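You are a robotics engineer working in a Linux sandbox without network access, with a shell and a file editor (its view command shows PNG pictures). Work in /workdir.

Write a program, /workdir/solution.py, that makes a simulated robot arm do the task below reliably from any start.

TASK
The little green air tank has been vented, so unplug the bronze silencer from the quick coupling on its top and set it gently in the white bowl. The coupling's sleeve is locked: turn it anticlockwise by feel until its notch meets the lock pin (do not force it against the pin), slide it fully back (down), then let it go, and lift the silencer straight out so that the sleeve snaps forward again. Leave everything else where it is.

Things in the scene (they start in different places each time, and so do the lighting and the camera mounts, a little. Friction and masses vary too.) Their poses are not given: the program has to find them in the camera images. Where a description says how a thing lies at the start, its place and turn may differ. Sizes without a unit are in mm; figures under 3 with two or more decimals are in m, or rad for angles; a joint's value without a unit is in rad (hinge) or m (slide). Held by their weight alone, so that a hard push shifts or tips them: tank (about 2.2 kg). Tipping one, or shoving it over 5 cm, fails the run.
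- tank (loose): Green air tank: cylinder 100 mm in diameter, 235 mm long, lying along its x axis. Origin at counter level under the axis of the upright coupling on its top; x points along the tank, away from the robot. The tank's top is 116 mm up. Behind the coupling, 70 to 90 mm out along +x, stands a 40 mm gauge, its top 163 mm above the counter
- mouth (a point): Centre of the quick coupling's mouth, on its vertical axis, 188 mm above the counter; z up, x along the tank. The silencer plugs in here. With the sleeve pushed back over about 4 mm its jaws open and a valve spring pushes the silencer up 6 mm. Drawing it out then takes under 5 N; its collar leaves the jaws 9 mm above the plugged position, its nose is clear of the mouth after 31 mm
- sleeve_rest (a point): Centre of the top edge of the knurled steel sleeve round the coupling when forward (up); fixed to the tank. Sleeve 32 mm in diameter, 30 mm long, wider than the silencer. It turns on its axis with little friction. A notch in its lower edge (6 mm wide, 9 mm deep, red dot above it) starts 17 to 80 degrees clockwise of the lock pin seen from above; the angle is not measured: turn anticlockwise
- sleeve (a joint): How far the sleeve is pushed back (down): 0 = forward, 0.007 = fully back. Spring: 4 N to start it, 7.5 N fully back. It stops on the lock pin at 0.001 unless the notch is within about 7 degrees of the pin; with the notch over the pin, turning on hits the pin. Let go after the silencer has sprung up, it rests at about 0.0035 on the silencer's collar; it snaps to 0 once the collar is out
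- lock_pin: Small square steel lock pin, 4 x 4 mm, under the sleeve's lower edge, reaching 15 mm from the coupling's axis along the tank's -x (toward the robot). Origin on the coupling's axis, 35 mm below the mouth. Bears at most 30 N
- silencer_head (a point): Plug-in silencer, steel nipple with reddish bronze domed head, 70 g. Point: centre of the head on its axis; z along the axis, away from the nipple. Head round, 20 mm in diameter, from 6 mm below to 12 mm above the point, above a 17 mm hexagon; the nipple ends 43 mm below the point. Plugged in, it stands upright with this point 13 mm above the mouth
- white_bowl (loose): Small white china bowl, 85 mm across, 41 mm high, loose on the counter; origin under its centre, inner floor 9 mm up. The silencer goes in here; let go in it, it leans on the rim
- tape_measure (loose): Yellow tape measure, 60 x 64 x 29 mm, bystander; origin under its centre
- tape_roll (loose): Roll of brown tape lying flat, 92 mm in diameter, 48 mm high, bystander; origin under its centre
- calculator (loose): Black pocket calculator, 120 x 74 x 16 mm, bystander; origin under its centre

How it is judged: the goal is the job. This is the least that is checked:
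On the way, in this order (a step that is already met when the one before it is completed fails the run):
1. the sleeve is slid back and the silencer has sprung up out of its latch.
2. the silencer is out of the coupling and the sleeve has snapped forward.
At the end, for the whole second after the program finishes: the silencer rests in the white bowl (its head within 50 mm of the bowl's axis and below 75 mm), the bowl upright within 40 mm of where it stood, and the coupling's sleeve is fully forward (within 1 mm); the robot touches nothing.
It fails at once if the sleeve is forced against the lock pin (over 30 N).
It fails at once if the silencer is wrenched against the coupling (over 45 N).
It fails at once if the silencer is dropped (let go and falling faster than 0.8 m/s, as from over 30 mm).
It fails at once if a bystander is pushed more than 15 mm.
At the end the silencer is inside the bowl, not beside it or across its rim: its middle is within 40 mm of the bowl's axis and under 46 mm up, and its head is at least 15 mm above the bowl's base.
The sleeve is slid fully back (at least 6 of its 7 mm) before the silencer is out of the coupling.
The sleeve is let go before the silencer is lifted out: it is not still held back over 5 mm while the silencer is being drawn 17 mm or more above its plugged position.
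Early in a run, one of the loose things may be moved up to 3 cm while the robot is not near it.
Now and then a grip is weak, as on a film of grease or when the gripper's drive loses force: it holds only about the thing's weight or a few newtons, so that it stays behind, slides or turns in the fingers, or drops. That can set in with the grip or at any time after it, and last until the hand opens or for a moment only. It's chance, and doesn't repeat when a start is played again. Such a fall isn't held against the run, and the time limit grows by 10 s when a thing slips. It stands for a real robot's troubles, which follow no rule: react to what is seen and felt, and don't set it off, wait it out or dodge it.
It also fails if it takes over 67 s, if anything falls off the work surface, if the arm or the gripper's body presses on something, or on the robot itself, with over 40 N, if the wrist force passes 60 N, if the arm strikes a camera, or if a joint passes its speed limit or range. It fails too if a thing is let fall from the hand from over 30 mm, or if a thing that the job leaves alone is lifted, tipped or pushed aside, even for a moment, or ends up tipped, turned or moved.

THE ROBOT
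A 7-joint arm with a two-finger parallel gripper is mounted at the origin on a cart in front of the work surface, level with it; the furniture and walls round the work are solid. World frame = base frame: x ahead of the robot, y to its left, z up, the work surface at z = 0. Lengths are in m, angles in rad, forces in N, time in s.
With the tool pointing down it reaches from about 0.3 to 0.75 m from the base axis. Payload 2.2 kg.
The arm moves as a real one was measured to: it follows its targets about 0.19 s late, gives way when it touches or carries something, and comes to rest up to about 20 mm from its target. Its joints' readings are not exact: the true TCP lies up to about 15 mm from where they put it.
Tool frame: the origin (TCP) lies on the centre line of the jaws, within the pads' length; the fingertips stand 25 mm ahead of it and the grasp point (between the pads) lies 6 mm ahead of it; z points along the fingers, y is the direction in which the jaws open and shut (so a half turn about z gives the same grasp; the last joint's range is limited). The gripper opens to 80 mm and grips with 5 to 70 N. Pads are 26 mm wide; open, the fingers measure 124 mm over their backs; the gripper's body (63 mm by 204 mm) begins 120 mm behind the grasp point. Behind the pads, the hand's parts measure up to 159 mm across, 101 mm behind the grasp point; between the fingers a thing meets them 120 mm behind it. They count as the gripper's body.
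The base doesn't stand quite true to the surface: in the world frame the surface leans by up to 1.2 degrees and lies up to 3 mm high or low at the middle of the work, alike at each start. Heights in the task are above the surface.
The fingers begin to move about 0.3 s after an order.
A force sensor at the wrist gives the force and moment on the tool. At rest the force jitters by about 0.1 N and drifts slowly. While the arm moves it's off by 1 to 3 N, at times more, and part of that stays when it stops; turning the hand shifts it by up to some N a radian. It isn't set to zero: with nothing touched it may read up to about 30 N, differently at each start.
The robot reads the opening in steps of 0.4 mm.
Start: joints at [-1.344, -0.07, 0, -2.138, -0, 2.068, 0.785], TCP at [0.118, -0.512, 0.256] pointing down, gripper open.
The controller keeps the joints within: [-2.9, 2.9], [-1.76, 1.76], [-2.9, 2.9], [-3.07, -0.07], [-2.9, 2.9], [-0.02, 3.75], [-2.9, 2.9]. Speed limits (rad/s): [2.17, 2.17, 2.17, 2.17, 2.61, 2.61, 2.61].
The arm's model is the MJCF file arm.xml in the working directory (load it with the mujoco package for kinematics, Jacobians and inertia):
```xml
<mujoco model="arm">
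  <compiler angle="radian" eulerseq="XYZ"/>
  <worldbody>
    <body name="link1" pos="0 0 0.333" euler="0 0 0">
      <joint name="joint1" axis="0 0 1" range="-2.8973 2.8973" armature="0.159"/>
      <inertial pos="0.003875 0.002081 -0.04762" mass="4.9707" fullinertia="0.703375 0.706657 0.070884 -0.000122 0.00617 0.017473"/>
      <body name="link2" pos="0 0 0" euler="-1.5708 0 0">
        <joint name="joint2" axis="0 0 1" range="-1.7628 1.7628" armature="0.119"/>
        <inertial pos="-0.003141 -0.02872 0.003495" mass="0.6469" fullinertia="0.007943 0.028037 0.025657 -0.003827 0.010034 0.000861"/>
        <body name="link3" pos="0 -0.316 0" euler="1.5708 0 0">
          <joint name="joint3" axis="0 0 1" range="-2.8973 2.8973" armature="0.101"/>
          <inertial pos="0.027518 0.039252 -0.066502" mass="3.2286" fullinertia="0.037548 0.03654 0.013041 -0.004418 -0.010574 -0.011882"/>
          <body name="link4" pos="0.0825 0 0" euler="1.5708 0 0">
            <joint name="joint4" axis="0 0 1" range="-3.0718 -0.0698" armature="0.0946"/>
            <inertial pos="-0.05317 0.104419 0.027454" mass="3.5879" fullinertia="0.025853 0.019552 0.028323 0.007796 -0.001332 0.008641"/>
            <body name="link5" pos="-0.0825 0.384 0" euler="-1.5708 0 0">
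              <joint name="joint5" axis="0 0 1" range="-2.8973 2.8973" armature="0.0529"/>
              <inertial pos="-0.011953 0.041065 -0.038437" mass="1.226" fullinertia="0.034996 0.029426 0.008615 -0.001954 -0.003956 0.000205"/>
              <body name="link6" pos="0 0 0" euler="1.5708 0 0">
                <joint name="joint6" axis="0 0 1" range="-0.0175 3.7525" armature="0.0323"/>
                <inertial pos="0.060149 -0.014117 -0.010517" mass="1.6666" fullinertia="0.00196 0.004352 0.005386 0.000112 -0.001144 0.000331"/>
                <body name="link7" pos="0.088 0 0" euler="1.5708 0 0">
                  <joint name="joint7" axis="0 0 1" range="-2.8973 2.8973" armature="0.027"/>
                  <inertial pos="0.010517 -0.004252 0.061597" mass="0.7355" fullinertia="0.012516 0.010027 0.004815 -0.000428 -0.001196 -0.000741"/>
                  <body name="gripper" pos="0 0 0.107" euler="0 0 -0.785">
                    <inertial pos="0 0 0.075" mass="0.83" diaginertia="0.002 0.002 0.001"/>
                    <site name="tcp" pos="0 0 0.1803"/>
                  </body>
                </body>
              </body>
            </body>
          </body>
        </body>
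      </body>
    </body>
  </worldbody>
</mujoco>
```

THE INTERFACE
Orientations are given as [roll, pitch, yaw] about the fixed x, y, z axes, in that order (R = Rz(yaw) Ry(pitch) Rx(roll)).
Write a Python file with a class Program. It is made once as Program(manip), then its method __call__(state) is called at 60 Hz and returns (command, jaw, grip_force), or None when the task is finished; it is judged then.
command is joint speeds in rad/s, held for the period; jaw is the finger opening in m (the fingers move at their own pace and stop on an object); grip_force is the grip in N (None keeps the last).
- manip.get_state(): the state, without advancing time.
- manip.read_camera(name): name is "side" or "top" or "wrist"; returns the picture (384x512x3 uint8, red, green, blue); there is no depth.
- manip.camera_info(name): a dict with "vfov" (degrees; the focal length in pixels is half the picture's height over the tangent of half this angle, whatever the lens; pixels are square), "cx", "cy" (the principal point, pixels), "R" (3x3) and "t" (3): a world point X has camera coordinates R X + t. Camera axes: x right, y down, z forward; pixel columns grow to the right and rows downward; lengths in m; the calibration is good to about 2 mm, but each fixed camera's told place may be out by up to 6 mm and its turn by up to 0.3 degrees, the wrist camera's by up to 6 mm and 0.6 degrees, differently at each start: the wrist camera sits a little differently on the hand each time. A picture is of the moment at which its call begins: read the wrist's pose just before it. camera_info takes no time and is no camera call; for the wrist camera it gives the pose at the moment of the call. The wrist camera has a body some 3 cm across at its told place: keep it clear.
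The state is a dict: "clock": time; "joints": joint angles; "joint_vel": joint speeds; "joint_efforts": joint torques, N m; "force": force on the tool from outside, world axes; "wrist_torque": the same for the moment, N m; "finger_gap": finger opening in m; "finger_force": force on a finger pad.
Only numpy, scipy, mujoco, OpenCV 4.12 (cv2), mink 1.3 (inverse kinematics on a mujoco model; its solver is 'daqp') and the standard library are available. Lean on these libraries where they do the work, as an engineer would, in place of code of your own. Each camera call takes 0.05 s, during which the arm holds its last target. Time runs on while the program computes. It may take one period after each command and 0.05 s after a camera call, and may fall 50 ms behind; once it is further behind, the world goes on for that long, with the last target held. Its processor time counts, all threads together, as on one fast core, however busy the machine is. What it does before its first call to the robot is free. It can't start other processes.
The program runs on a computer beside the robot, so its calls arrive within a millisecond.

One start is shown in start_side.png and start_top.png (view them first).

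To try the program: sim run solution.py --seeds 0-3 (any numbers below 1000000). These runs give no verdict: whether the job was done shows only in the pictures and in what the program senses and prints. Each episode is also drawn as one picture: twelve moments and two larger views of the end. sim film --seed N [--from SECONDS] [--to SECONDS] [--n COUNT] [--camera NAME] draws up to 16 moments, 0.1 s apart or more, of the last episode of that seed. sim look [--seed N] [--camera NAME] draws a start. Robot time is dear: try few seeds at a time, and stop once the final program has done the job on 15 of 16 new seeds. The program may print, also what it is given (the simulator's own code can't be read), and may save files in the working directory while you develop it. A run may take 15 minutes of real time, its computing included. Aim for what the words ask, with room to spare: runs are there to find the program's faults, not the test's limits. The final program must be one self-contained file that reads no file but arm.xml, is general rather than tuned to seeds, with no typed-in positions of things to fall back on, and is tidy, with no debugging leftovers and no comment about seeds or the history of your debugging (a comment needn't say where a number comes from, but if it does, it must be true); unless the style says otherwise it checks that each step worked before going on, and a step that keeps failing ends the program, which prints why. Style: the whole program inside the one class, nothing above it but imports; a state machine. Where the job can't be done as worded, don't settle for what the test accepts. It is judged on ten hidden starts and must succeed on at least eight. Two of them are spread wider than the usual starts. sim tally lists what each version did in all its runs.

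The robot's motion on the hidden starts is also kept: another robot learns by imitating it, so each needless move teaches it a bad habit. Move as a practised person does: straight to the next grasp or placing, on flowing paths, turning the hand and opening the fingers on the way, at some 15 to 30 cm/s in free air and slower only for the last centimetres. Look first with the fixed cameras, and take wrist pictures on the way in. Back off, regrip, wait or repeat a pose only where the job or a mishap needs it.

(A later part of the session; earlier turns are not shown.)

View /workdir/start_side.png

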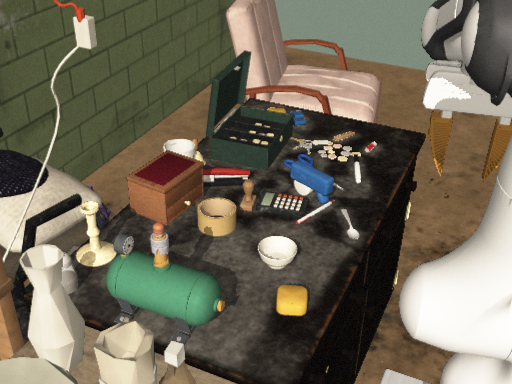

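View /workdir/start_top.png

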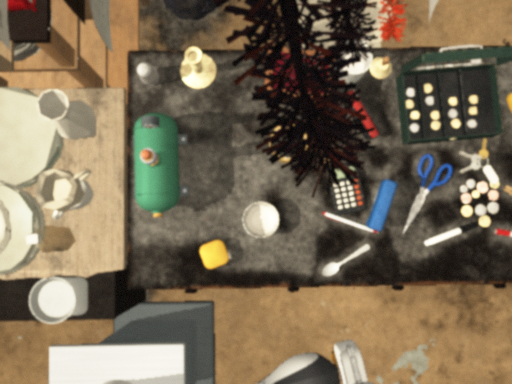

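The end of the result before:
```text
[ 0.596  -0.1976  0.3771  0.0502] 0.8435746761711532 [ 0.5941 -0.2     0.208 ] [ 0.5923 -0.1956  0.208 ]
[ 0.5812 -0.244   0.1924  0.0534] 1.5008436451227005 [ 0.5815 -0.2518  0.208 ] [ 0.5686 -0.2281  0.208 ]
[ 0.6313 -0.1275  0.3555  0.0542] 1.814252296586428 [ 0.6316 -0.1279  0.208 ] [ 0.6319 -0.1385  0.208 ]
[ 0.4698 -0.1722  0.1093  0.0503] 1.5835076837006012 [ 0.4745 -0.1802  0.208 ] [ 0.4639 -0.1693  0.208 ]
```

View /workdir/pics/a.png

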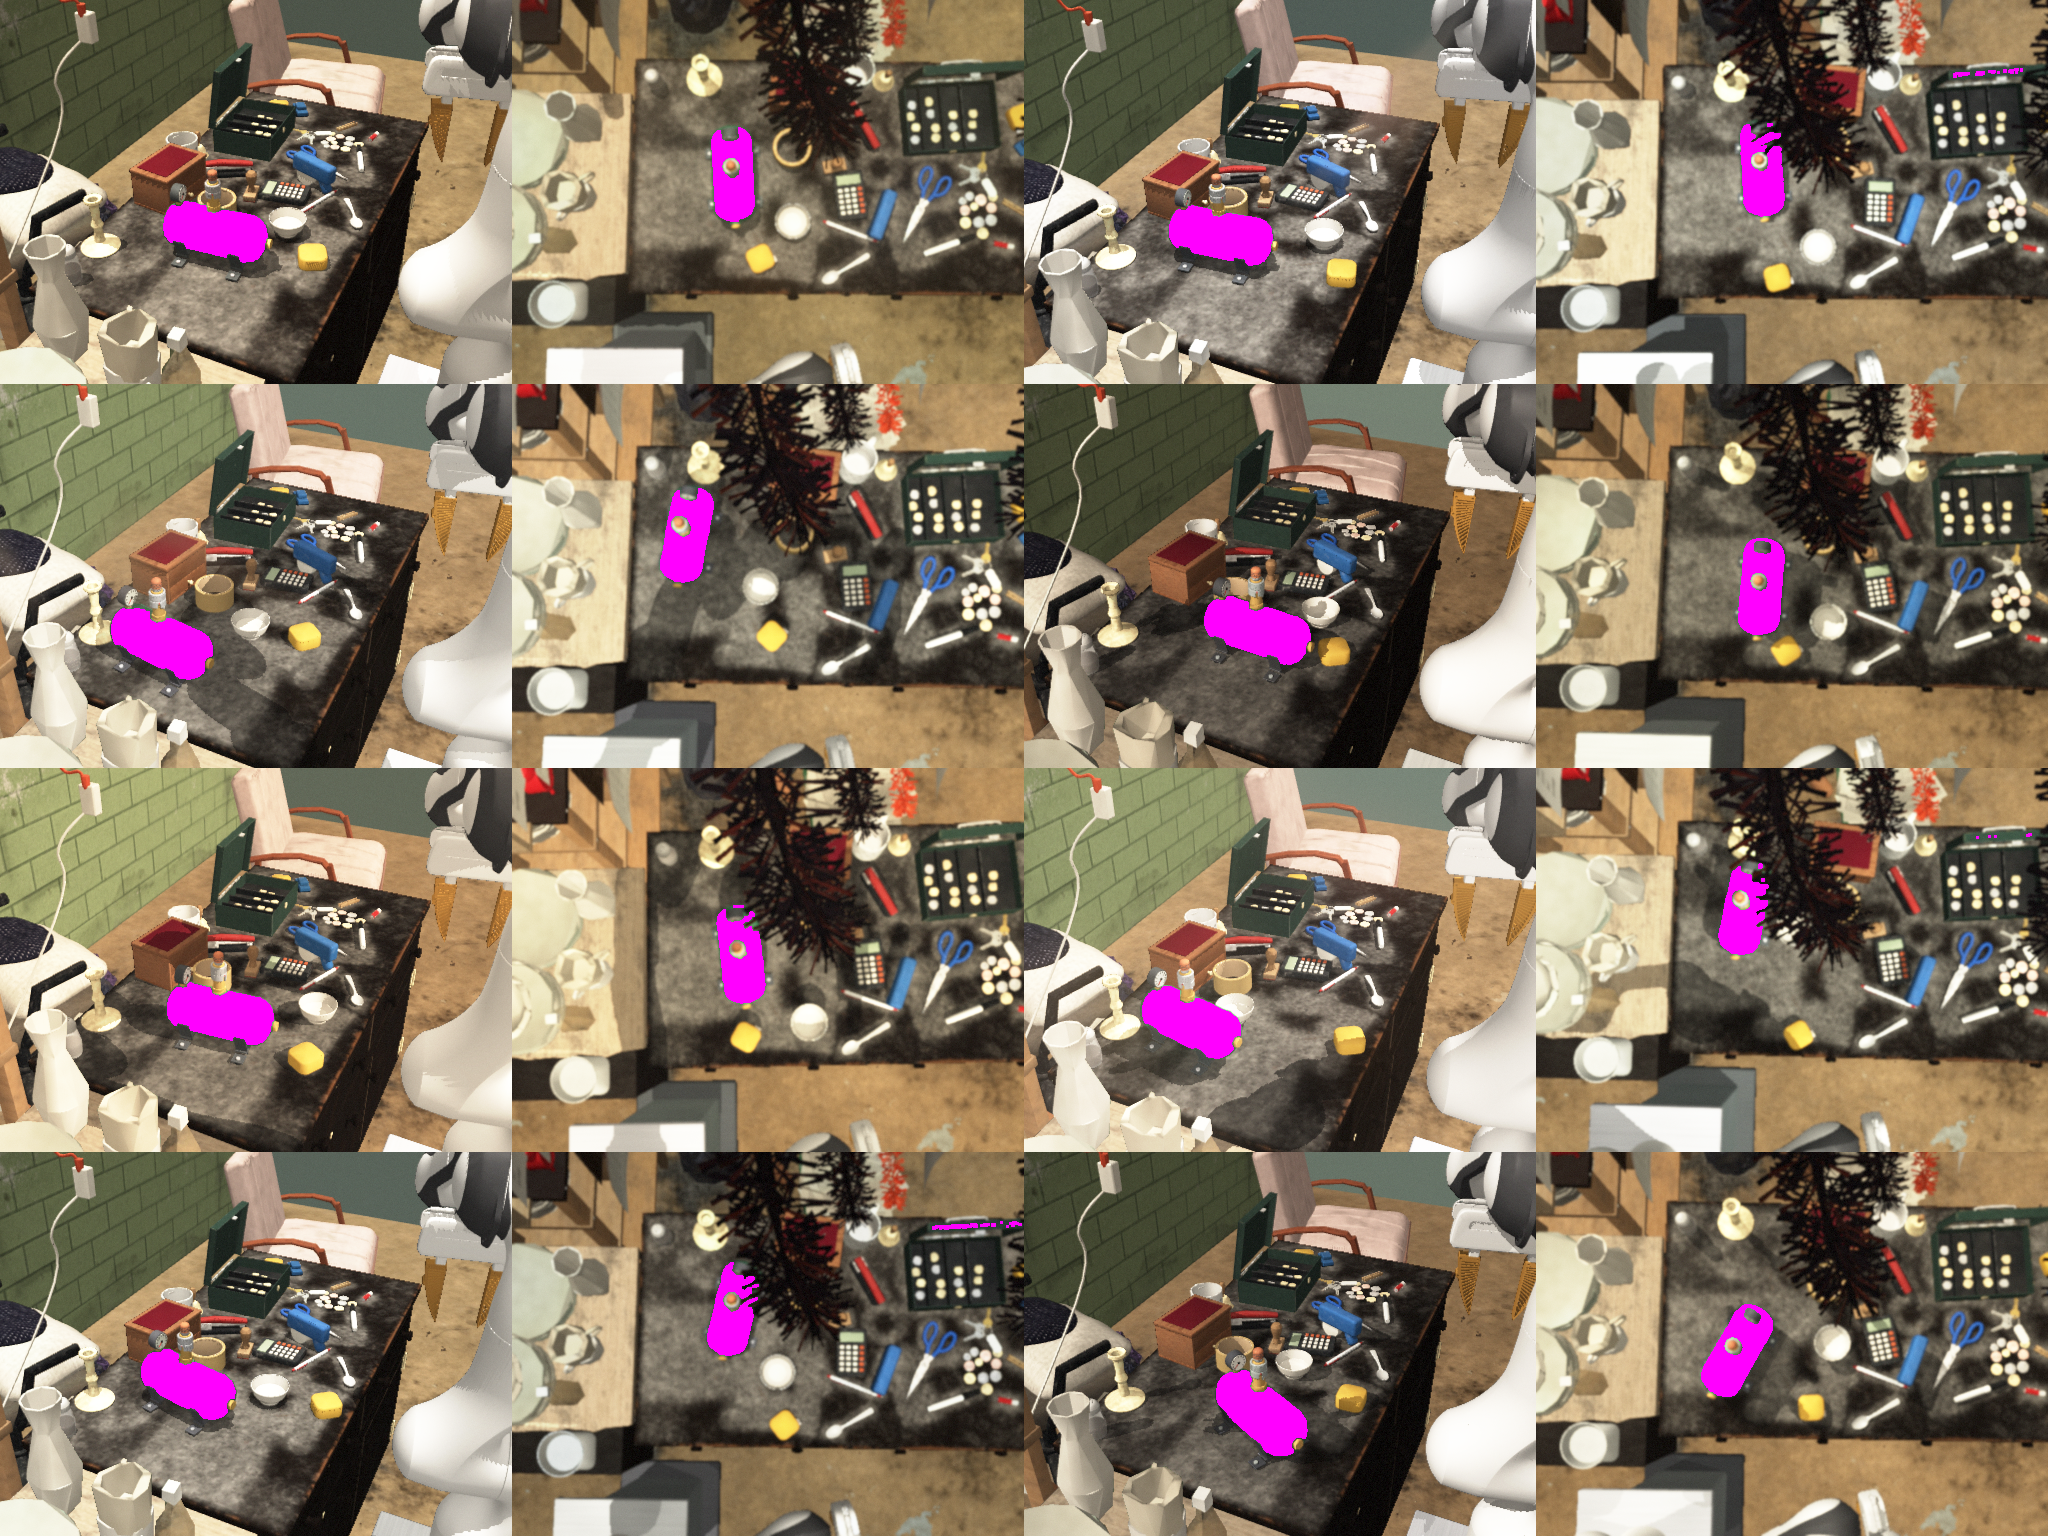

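```bash
cd /workdir; cat > dev/ex1.py <<'E'
import numpy as np, pickle, cv2, mujoco, time
from scipy.optimize import least_squares
from scipy.spatial.transform import Rotation as Rot
def proj(i,X):
    c=X@i['R'].T+i['t'];f=192/np.tan(np.radians(i['vfov'])/2)
    return c[...,:2]/c[...,2:]*f+[i['cx'],i['cy']]
def hit(i,uv,z):
    f=192/np.tan(np.radians(i['vfov'])/2)
    d=np.r_[(uv[0]-i['cx'])/f,(uv[1]-i['cy'])/f,1]@i['R'];o=-i['R'].T@i['t']
    return o+d*(z-o[2])/d[2]
def green(im):
    h=cv2.cvtColor(cv2.GaussianBlur(im,(3,3),0),cv2.COLOR_RGB2HSV)
    m=cv2.inRange(h,(58,70,40),(85,255,255))
    return cv2.morphologyEx(m,cv2.MORPH_OPEN,np.ones((3,3),np.uint8))
class Program:
    def __init__(s,m):
        s.m=m;s.mm=mujoco.MjModel.from_xml_path('arm.xml');s.d=mujoco.MjData(s.mm);s.g=s.run();s.log=[];s.pics=[];s.jaw=.08;s.qt=None
    def fk(s,q):
        s.d.qpos[:]=q;mujoco.mj_kinematics(s.mm,s.d);mujoco.mj_comPos(s.mm,s.d);J=np.zeros((6,7));mujoco.mj_jacSite(s.mm,s.d,J[:3],J[3:],0)
        return s.d.site_xpos[0].copy(),s.d.site_xmat[0].reshape(3,3).copy(),J
    def ik(s,p,yaw,q):
        R=Rot.from_euler('xyz',[np.pi,0,yaw]).as_matrix()
        for _ in range(3):
            a,B,J=s.fk(q);e=np.r_[p-a,Rot.from_matrix(R@B.T).as_rotvec()];q=q+np.linalg.pinv(J)@e
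        return q
    def pic(s,c='wrist'):
        st=s.m.get_state();i=s.m.camera_info(c);im=s.m.read_camera(c);s.pics.append((c,st,i,im));return i,im
    def move(s,p,yaw,T,every=0,lin=False):
        p0,y0=s.p,s.yaw;n=int(T*60)
        for k in range(1,n+1):
            u=k/n
            if not lin:u=u**3*(10-15*u+6*u*u)
            s.p=p0+(p-p0)*u;s.yaw=y0+(yaw-y0)*u
            if every and k%every==0:s.pic()
            yield s.ik(s.p,s.yaw,s.qt)
    def wait(s,T):
        for k in range(int(T*60)):yield s.qt
    def run(s):
        s.p,R,_=s.fk(s.qt);s.yaw=np.arctan2(R[1,0],R[0,0])
        s.pic();s.pic('side');i,im=s.pic('top');k,l,st,ce=cv2.connectedComponentsWithStats(green(im));t=hit(i,ce[1+st[1:,4].argmax()],.066);t[2]=0;print(t)
        yield from s.move(t+[0,0,.32],-.9,2.6,20)
        yield from s.wait(.8);s.pic();s.jaw=.056
        yield from s.move(t+[0,0,.26],-.9,1.,15)
        yield from s.wait(.8);s.pic()
        p=s.p.copy()
        for ax in range(3):
            e=np.eye(3)[ax]*.02
            yield from s.move(p+e,-.9,1,lin=True)
            yield from s.wait(.4)
            yield from s.move(p,-.9,1,lin=True)
            yield from s.wait(.4)
        s.jaw=.032
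        yield from s.move(p,.5,2.5,lin=True)
        yield from s.wait(.6);s.pic();s.pic('side');s.pic('top')
    def __call__(s,st):
        if s.qt is None:s.qt=st['joints'].copy()
        s.st=st
        q=next(s.g,None)
        if q is None:
            pickle.dump((s.log,s.pics),open('/workdir/d/ex1.pkl','wb'));return None
        v=(q-s.qt)*60;s.log.append((st,s.qt.copy(),v,s.jaw));s.qt=q
        return v,s.jaw,20
E
time sim run dev/ex1.py --seeds 0
cat > dev/v3.py <<'E'
import pickle,numpy as np,cv2
L,P=pickle.load(open('d/ex1.pkl','rb'))
im=[p[3] for p in P if p[0]=='wrist'][3:];print(len(im))
im=im[-12:]
while len(im)%4: im.append(im[0]*0)
cv2.imwrite('pics/a.png',np.vstack([np.hstack(im[i:i+4]) for i in range(0,len(im),4)])[...,::-1])
E
python dev/v3.py; python -c "import matplotlib; print(matplotlib.__version__)"
```

View /workdir/pics/a.png

```text
seed 0: ran (18.95 s)
  peaks (forces smoothed over 0.04 s; joint_speed as a share of its limit): {'wrist_N': 1.41, 'joint_speed': 0.21}
  printed:
    [ 0.46646244 -0.17752794  0.        ]
seed 0 drawn, picture: /workdir/pics/film_5_0.png
1 run
12

real	0m50.315s
user	0m0.041s
sys	0m0.004s
Traceback (most recent call last):
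  File "<string>", line 1, in <module>
    import matplotlib; print(matplotlib.__version__)
    ^^^^^^^^^^^^^^^^^
ModuleNotFoundError: No module named 'matplotlib'
```

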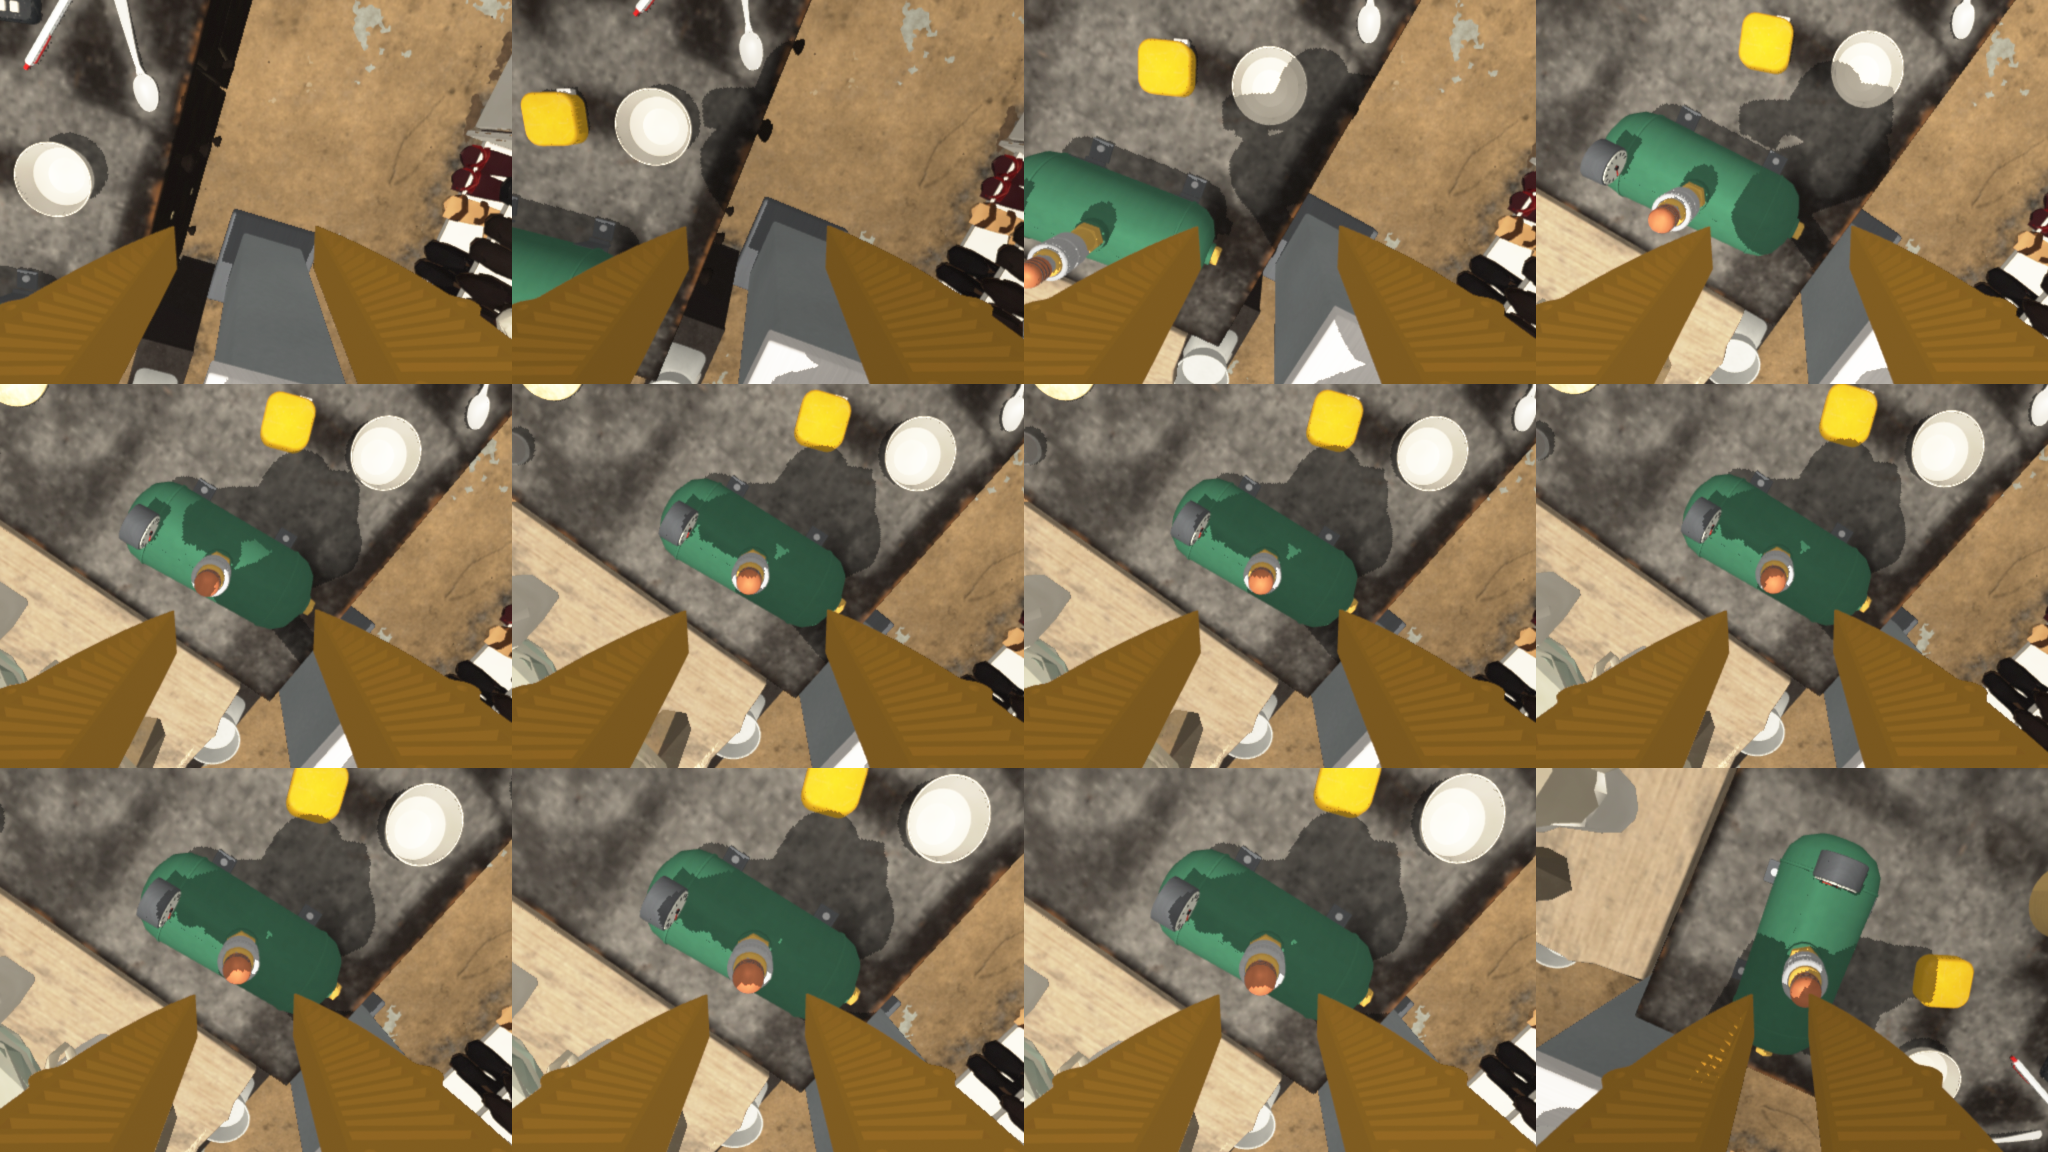

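```bash
cd /workdir; cat > dev/u.py <<'E'
import numpy as np,cv2,mujoco,pickle
np.set_printoptions(precision=4,suppress=True,linewidth=200)
mm=mujoco.MjModel.from_xml_path('/workdir/arm.xml');dd=mujoco.MjData(mm)
def fk(q):
    dd.qpos[:]=q;mujoco.mj_kinematics(mm,dd);mujoco.mj_comPos(mm,dd);J=np.zeros((6,7));mujoco.mj_jacSite(mm,dd,J[:3],J[3:],0)
    return dd.site_xpos[0].copy(),dd.site_xmat[0].reshape(3,3).copy(),J
def grav(q):
    dd.qpos[:]=q;dd.qvel[:]=0;mujoco.mj_forward(mm,dd);return dd.qfrc_bias.copy()
COL=[(0,0,220),(0,150,0),(220,0,0),(0,160,200),(200,0,200),(160,160,0),(0,0,0)]
def plot(t,panels,fn='/workdir/pics/p.png',W=1500,H=190,marks=()):
    out=[];t=np.asarray(t)
    for name,Y in panels:
        Y=np.asarray(Y,float).reshape(len(t),-1);im=np.full((H,W,3),255,np.uint8);lo,hi=np.nanmin(Y),np.nanmax(Y);hi+=1e-9
        X=60+(t-t[0])/(t[-1]-t[0])*(W-70)
        for s in np.arange(np.ceil(t[0]),t[-1],1 if t[-1]-t[0]>4 else .25):
            x=int(np.interp(s,t,X));cv2.line(im,(x,0),(x,H),(225,)*3);cv2.putText(im,'%g'%s,(x,H-2),0,.35,(0,0,0))
        for s,l in marks:
            if t[0]<=s<=t[-1]:
                x=int(np.interp(s,t,X));cv2.line(im,(x,0),(x,H),(255,150,150))
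                if not out:cv2.putText(im,l,(x,28),0,.4,(200,0,0))
        for v in np.linspace(lo,hi,5):
            y=int(H-15-(v-lo)/(hi-lo)*(H-30));cv2.line(im,(60,y),(W,y),(225,)*3);cv2.putText(im,'%.4g'%v,(0,y+4),0,.38,(0,0,0))
        for k in range(Y.shape[1]):
            cv2.polylines(im,[np.int32(np.c_[X,H-15-(Y[:,k]-lo)/(hi-lo)*(H-30)]*16)],False,COL[k%7],1,cv2.LINE_AA,4)
        cv2.putText(im,name,(70,12),0,.45,(0,0,0));out.append(im)
    cv2.imwrite(fn,np.vstack(out))
E
cat > dev/v4.py <<'E'
from u import *
L,P=pickle.load(open('d/ex1.pkl','rb'))
t=np.array([l[0]['clock'] for l in L]);q=np.array([l[0]['joints'] for l in L]);qt=np.array([l[1] for l in L]);g=lambda k:np.array([l[0][k] for l in L])
p=np.array([fk(x)[0] for x in q]);pt=np.array([fk(x)[0] for x in qt]);G=np.array([grav(x) for x in q])
k=t>5.8
plot(t,[('pt-p mm',(pt-p)*1e3),('qt-q',(qt-q)),('qd',g('joint_vel')),('tau-g',g('joint_efforts')-G),('F',g('force')-g('force')[0]),('M',g('wrist_torque')),('gap',np.c_[g('finger_gap'),[l[3] for l in L]]),('p',np.clip(np.c_[p-pt[400],pt-pt[400]]*1e3,-15,25))])
im=[p[3] for p in P if p[0]=='wrist']
cv2.imwrite('pics/a.png',np.vstack([cv2.resize(x[150:290,150:360],None,fx=5,fy=5,interpolation=cv2.INTER_CUBIC) for x in im[-2:]])[...,::-1])
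print(np.unique(np.round(np.diff(t),3),return_counts=True))
E
python dev/v4.py
```

View /workdir/pics/p.png

View /workdir/pics/a.png

```text
(array([0.017, 0.067, 0.167]), array([987,  13,   1]))
```

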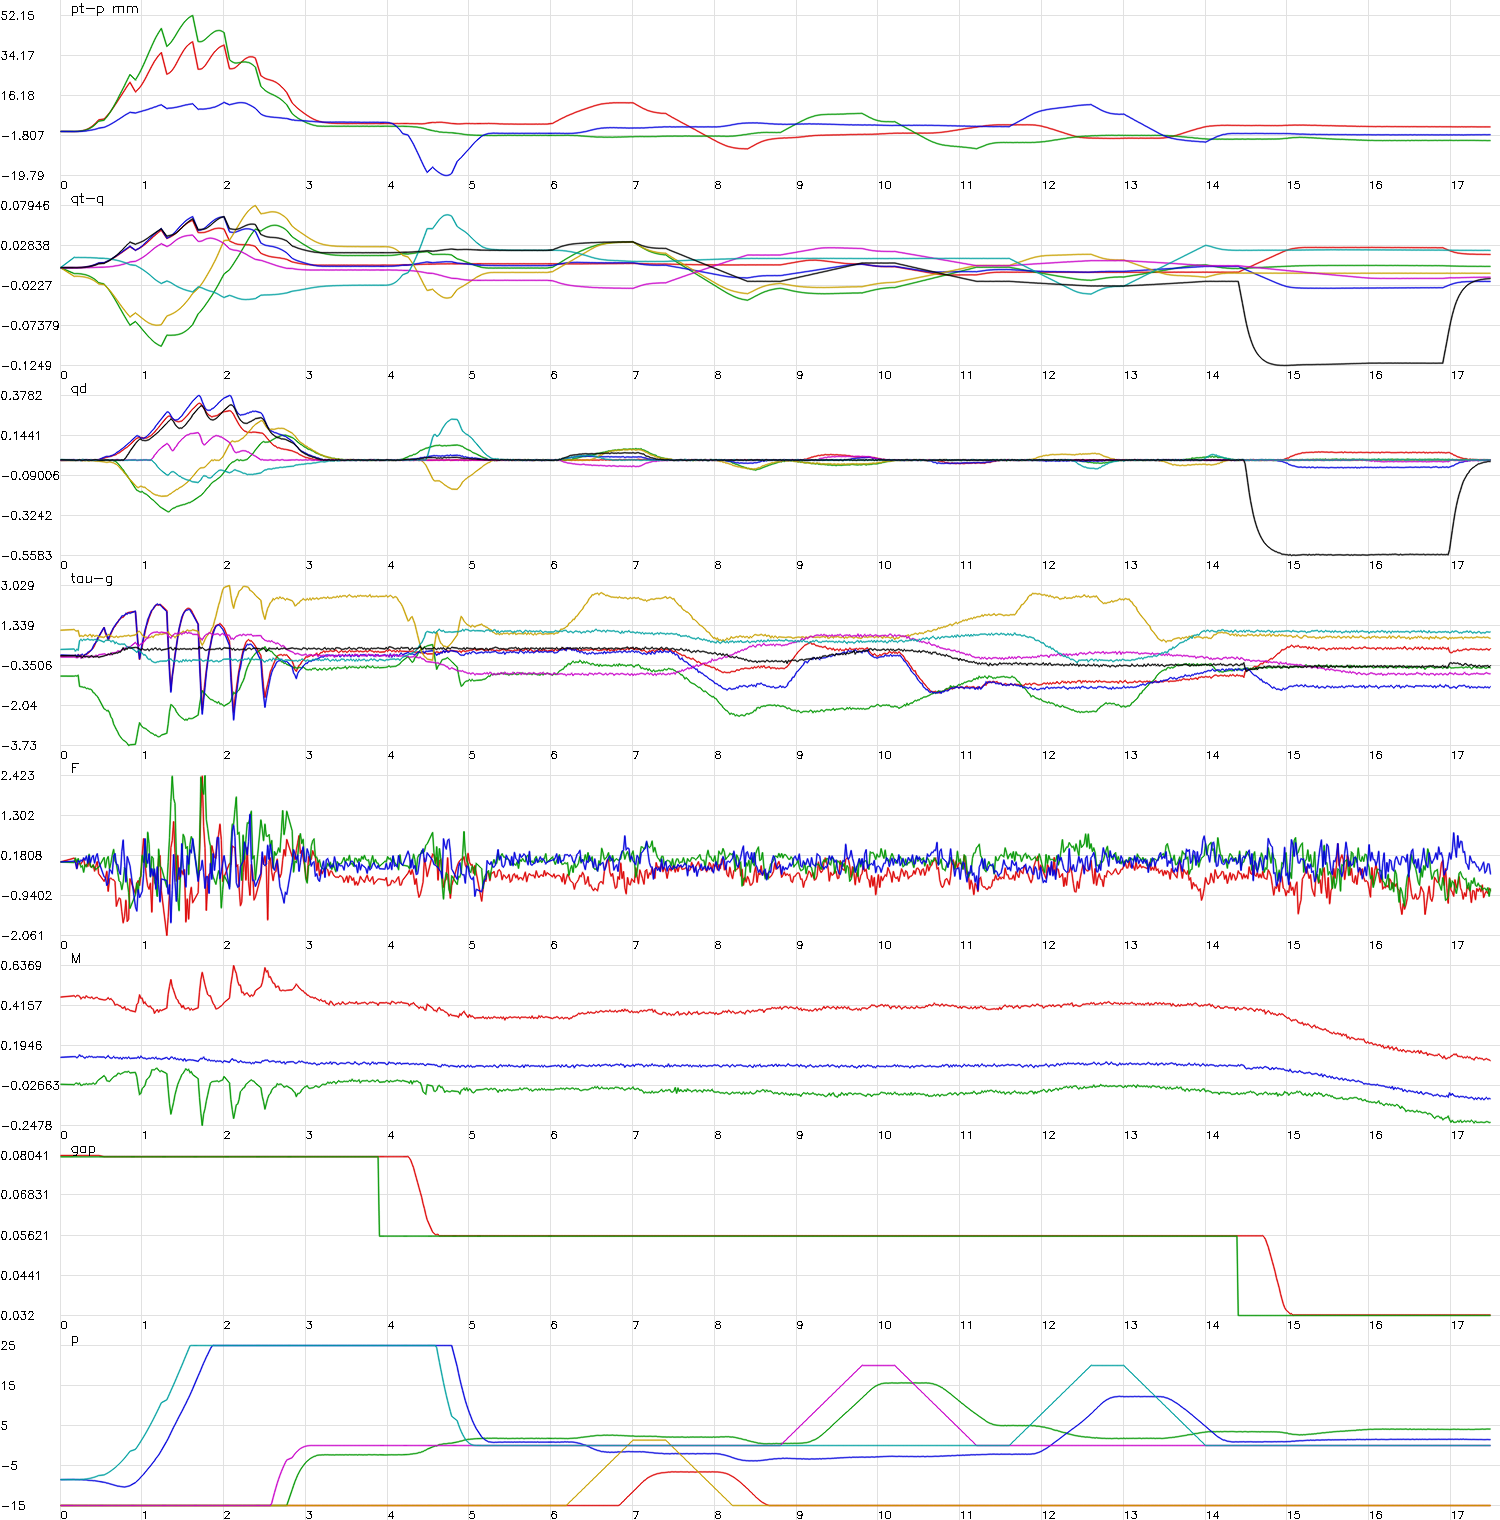

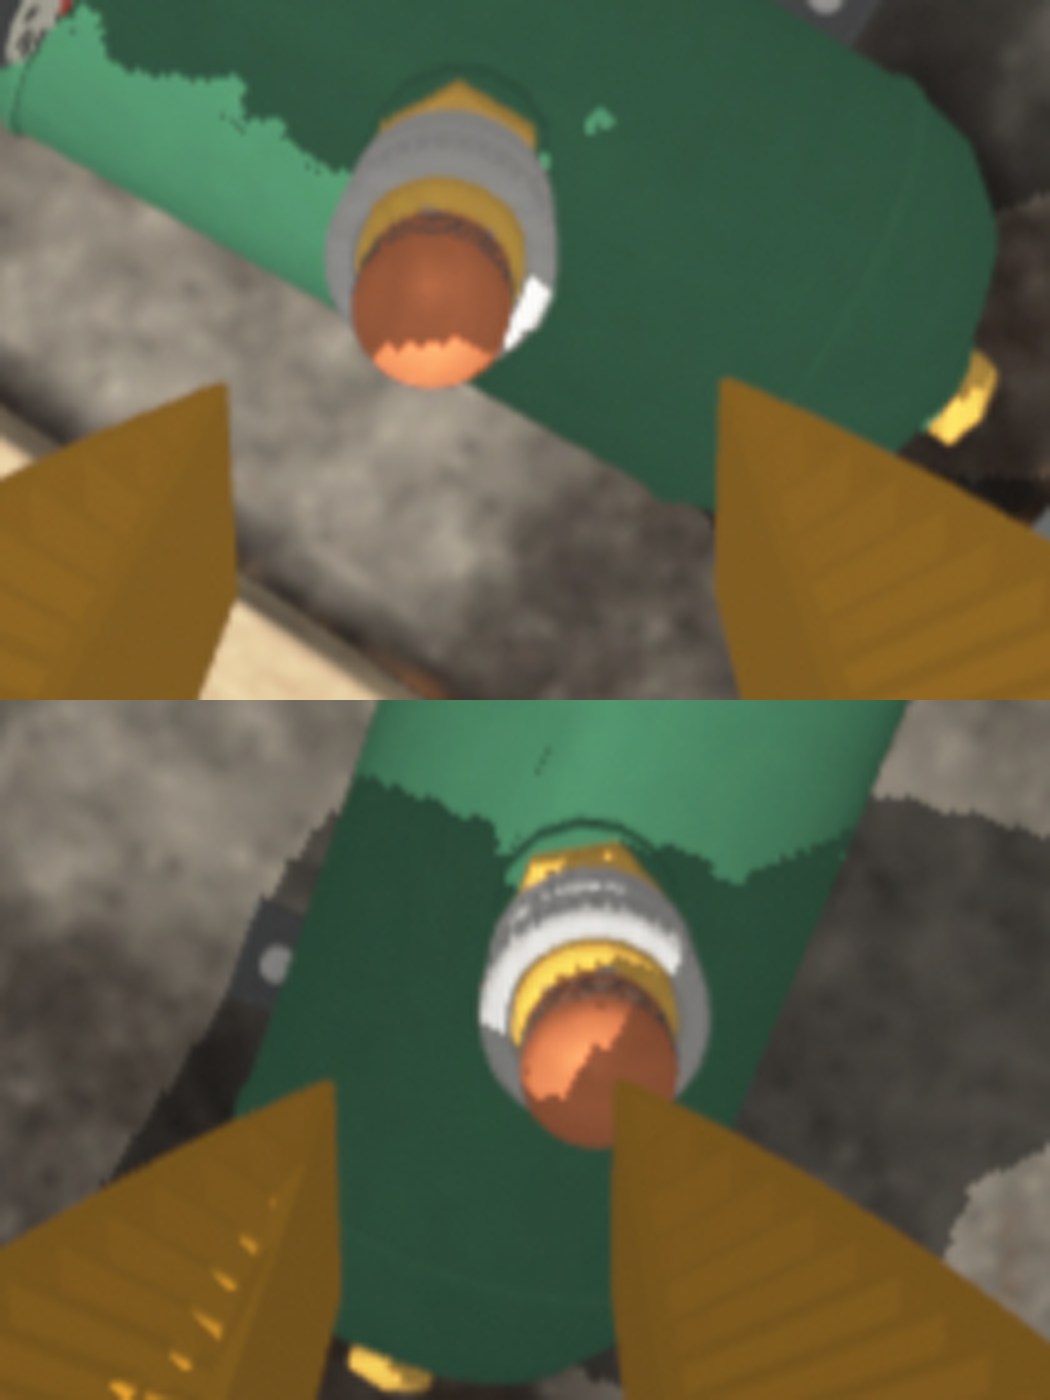

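```bash
cd /workdir; cat > dev/id.py <<'E'
from u import *
from scipy.optimize import least_squares
L,P=pickle.load(open('d/ex1.pkl','rb'))
t=np.array([l[0]['clock'] for l in L]);g=lambda k:np.array([l[0][k] for l in L]);q=g('joints');qd=g('joint_vel');qt=np.array([l[1] for l in L]);v=np.array([l[2] for l in L])
J=np.array([fk(x)[2] for x in q]);G=np.array([grav(x) for x in q]);tau=g('joint_efforts')-G
print('noise q',np.diff(q[195:225],axis=0).std(0)*1e3,'qd',qd[195:225].std(0),'tau',tau[195:225].std(0))
for dl in [0,.5,1,1.5,2,3]:
    qq=np.array([np.interp(t-dl/60,t,qt[:,j]) for j in range(7)]).T
    e=qq-q;cols=[]
    for x in(e,-qd):
        for j in range(7):cols.append(x*np.eye(7)[j])
        for sl in(slice(0,3),slice(3,6)):cols.append(np.einsum('nij,nik,nk->nj',J[:,sl],J[:,sl],x))
    for j in range(7):cols.append(np.ones_like(e)*np.eye(7)[j])
    cols.append(J[:,2])
    A=np.stack(cols,-1)[20:].reshape(-1,len(cols));b=tau[20:].ravel();x=np.linalg.lstsq(A,b,rcond=None)[0];r=(A@x-b).reshape(-1,7)
    print(dl,r.std(0),'\n',x[:9],'\n',x[9:18],'\n',x[18:])
for j in range(7):
    print(j,[ (np.round(np.median(tau[m,j]),2),np.round(np.median((qt-q)[m,j]),4)) for m in [(qd[:,j]>.01)&(t>5),(qd[:,j]<-.01)&(t>5)] if m.any()])
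E
python dev/id.py
```

```text
noise q [0.0385 0.2223 0.051  0.0401 0.0406 0.0419 0.0437] qd [0.0009 0.011  0.0023 0.0009 0.0011 0.0011 0.0019] tau [0.0252 0.1361 0.0428 0.3947 0.032  0.1128 0.0294]
0 [0.2872 0.1825 0.3801 0.2735 0.1466 0.1736 0.1387] 
 [ 63.114   44.1909  51.7255  24.1935  40.6297  28.1798  16.387  184.491   -4.9124] 
 [15.3507  9.1961 12.275   7.9896  9.7061  4.8772  2.6604 20.5803 -1.1457] 
 [-0.3156 -0.0971 -0.261   0.4744 -0.0594  0.2655  0.0906  1.6166]
0.5 [0.276  0.1718 0.3661 0.2613 0.1371 0.1743 0.1323] 
 [ 63.7299  44.5908  52.4865  24.2065  40.6322  28.1322  16.3034 196.2498  -4.1506] 
 [14.8697  9.1869 11.9661  8.0045  9.5319  4.8037  2.5352 20.9578 -0.9572] 
 [-0.3139  0.253  -0.2174  0.0891 -0.058   0.1853  0.0885  2.396 ]
1 [0.2656 0.1621 0.352  0.2499 0.128  0.176  0.1258] 
 [ 64.289   44.9582  53.2774  24.1469  40.6064  28.0527  16.1874 207.7754  -3.3426] 
 [14.3624  9.1708 11.6472  7.9987  9.3537  4.7246  2.4064 21.0781 -0.7722] 
 [-0.312   0.6342 -0.1703 -0.33   -0.0566  0.0989  0.0862  3.2482]
1.5 [0.2499 0.1513 0.333  0.2396 0.1186 0.1805 0.1181] 
 [ 64.8294  45.2188  54.3596  23.9045  40.4826  27.8581  16.0121 221.8619  -2.3787] 
 [13.816   9.1172 11.3417  7.9381  9.1358  4.6464  2.2767 21.5767 -0.5766] 
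 [-0.3095  1.0006 -0.1229 -0.7346 -0.0545  0.0138  0.0833  4.0579]
2 [0.2358 0.1423 0.3143 0.231  0.1104 0.1858 0.1107] 
 [ 65.2773  45.4628  55.4489  23.6046  40.3494  27.6582  15.8166 235.1008  -1.4148] 
 [13.2473  9.0625 11.0219  7.8625  8.9147  4.565   2.1459 21.6915 -0.3965] 
 [-0.3069  1.3968 -0.0724 -1.1713 -0.0525 -0.0769  0.0804  4.9395]
3 [0.2146 0.13   0.2809 0.2208 0.0976 0.1992 0.0964] 
 [ 65.977   45.8479  57.7778  22.7706  40.0166  27.2133  15.3967 261.1166   0.477 ] 
 [12.072   8.9088 10.354   7.6317  8.3912  4.4004  1.8914 21.4598 -0.0937] 
 [-0.3007  2.1729  0.0275 -2.0273 -0.0483 -0.2543  0.0744  6.6673]
0 [(np.float64(0.37), np.float64(0.0256)), (np.float64(-1.27), np.float64(-0.0092))]
1 [(np.float64(-0.35), np.float64(0.0212)), (np.float64(-2.19), np.float64(-0.0323))]
2 [(np.float64(0.21), np.float64(0.0063)), (np.float64(-1.25), np.float64(-0.0256))]
3 [(np.float64(2.52), np.float64(0.0171)), (np.float64(0.85), np.float64(-0.0234))]
4 [(np.float64(0.92), np.float64(0.025)), (np.float64(-0.72), np.float64(-0.025))]
5 [(np.float64(1.11), np.float64(0.0222)), (np.float64(-0.13), np.float64(-0.0308))]
6 [(np.float64(0.37), np.float64(0.0318)), (np.float64(-0.39), np.float64(-0.1219))]
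```

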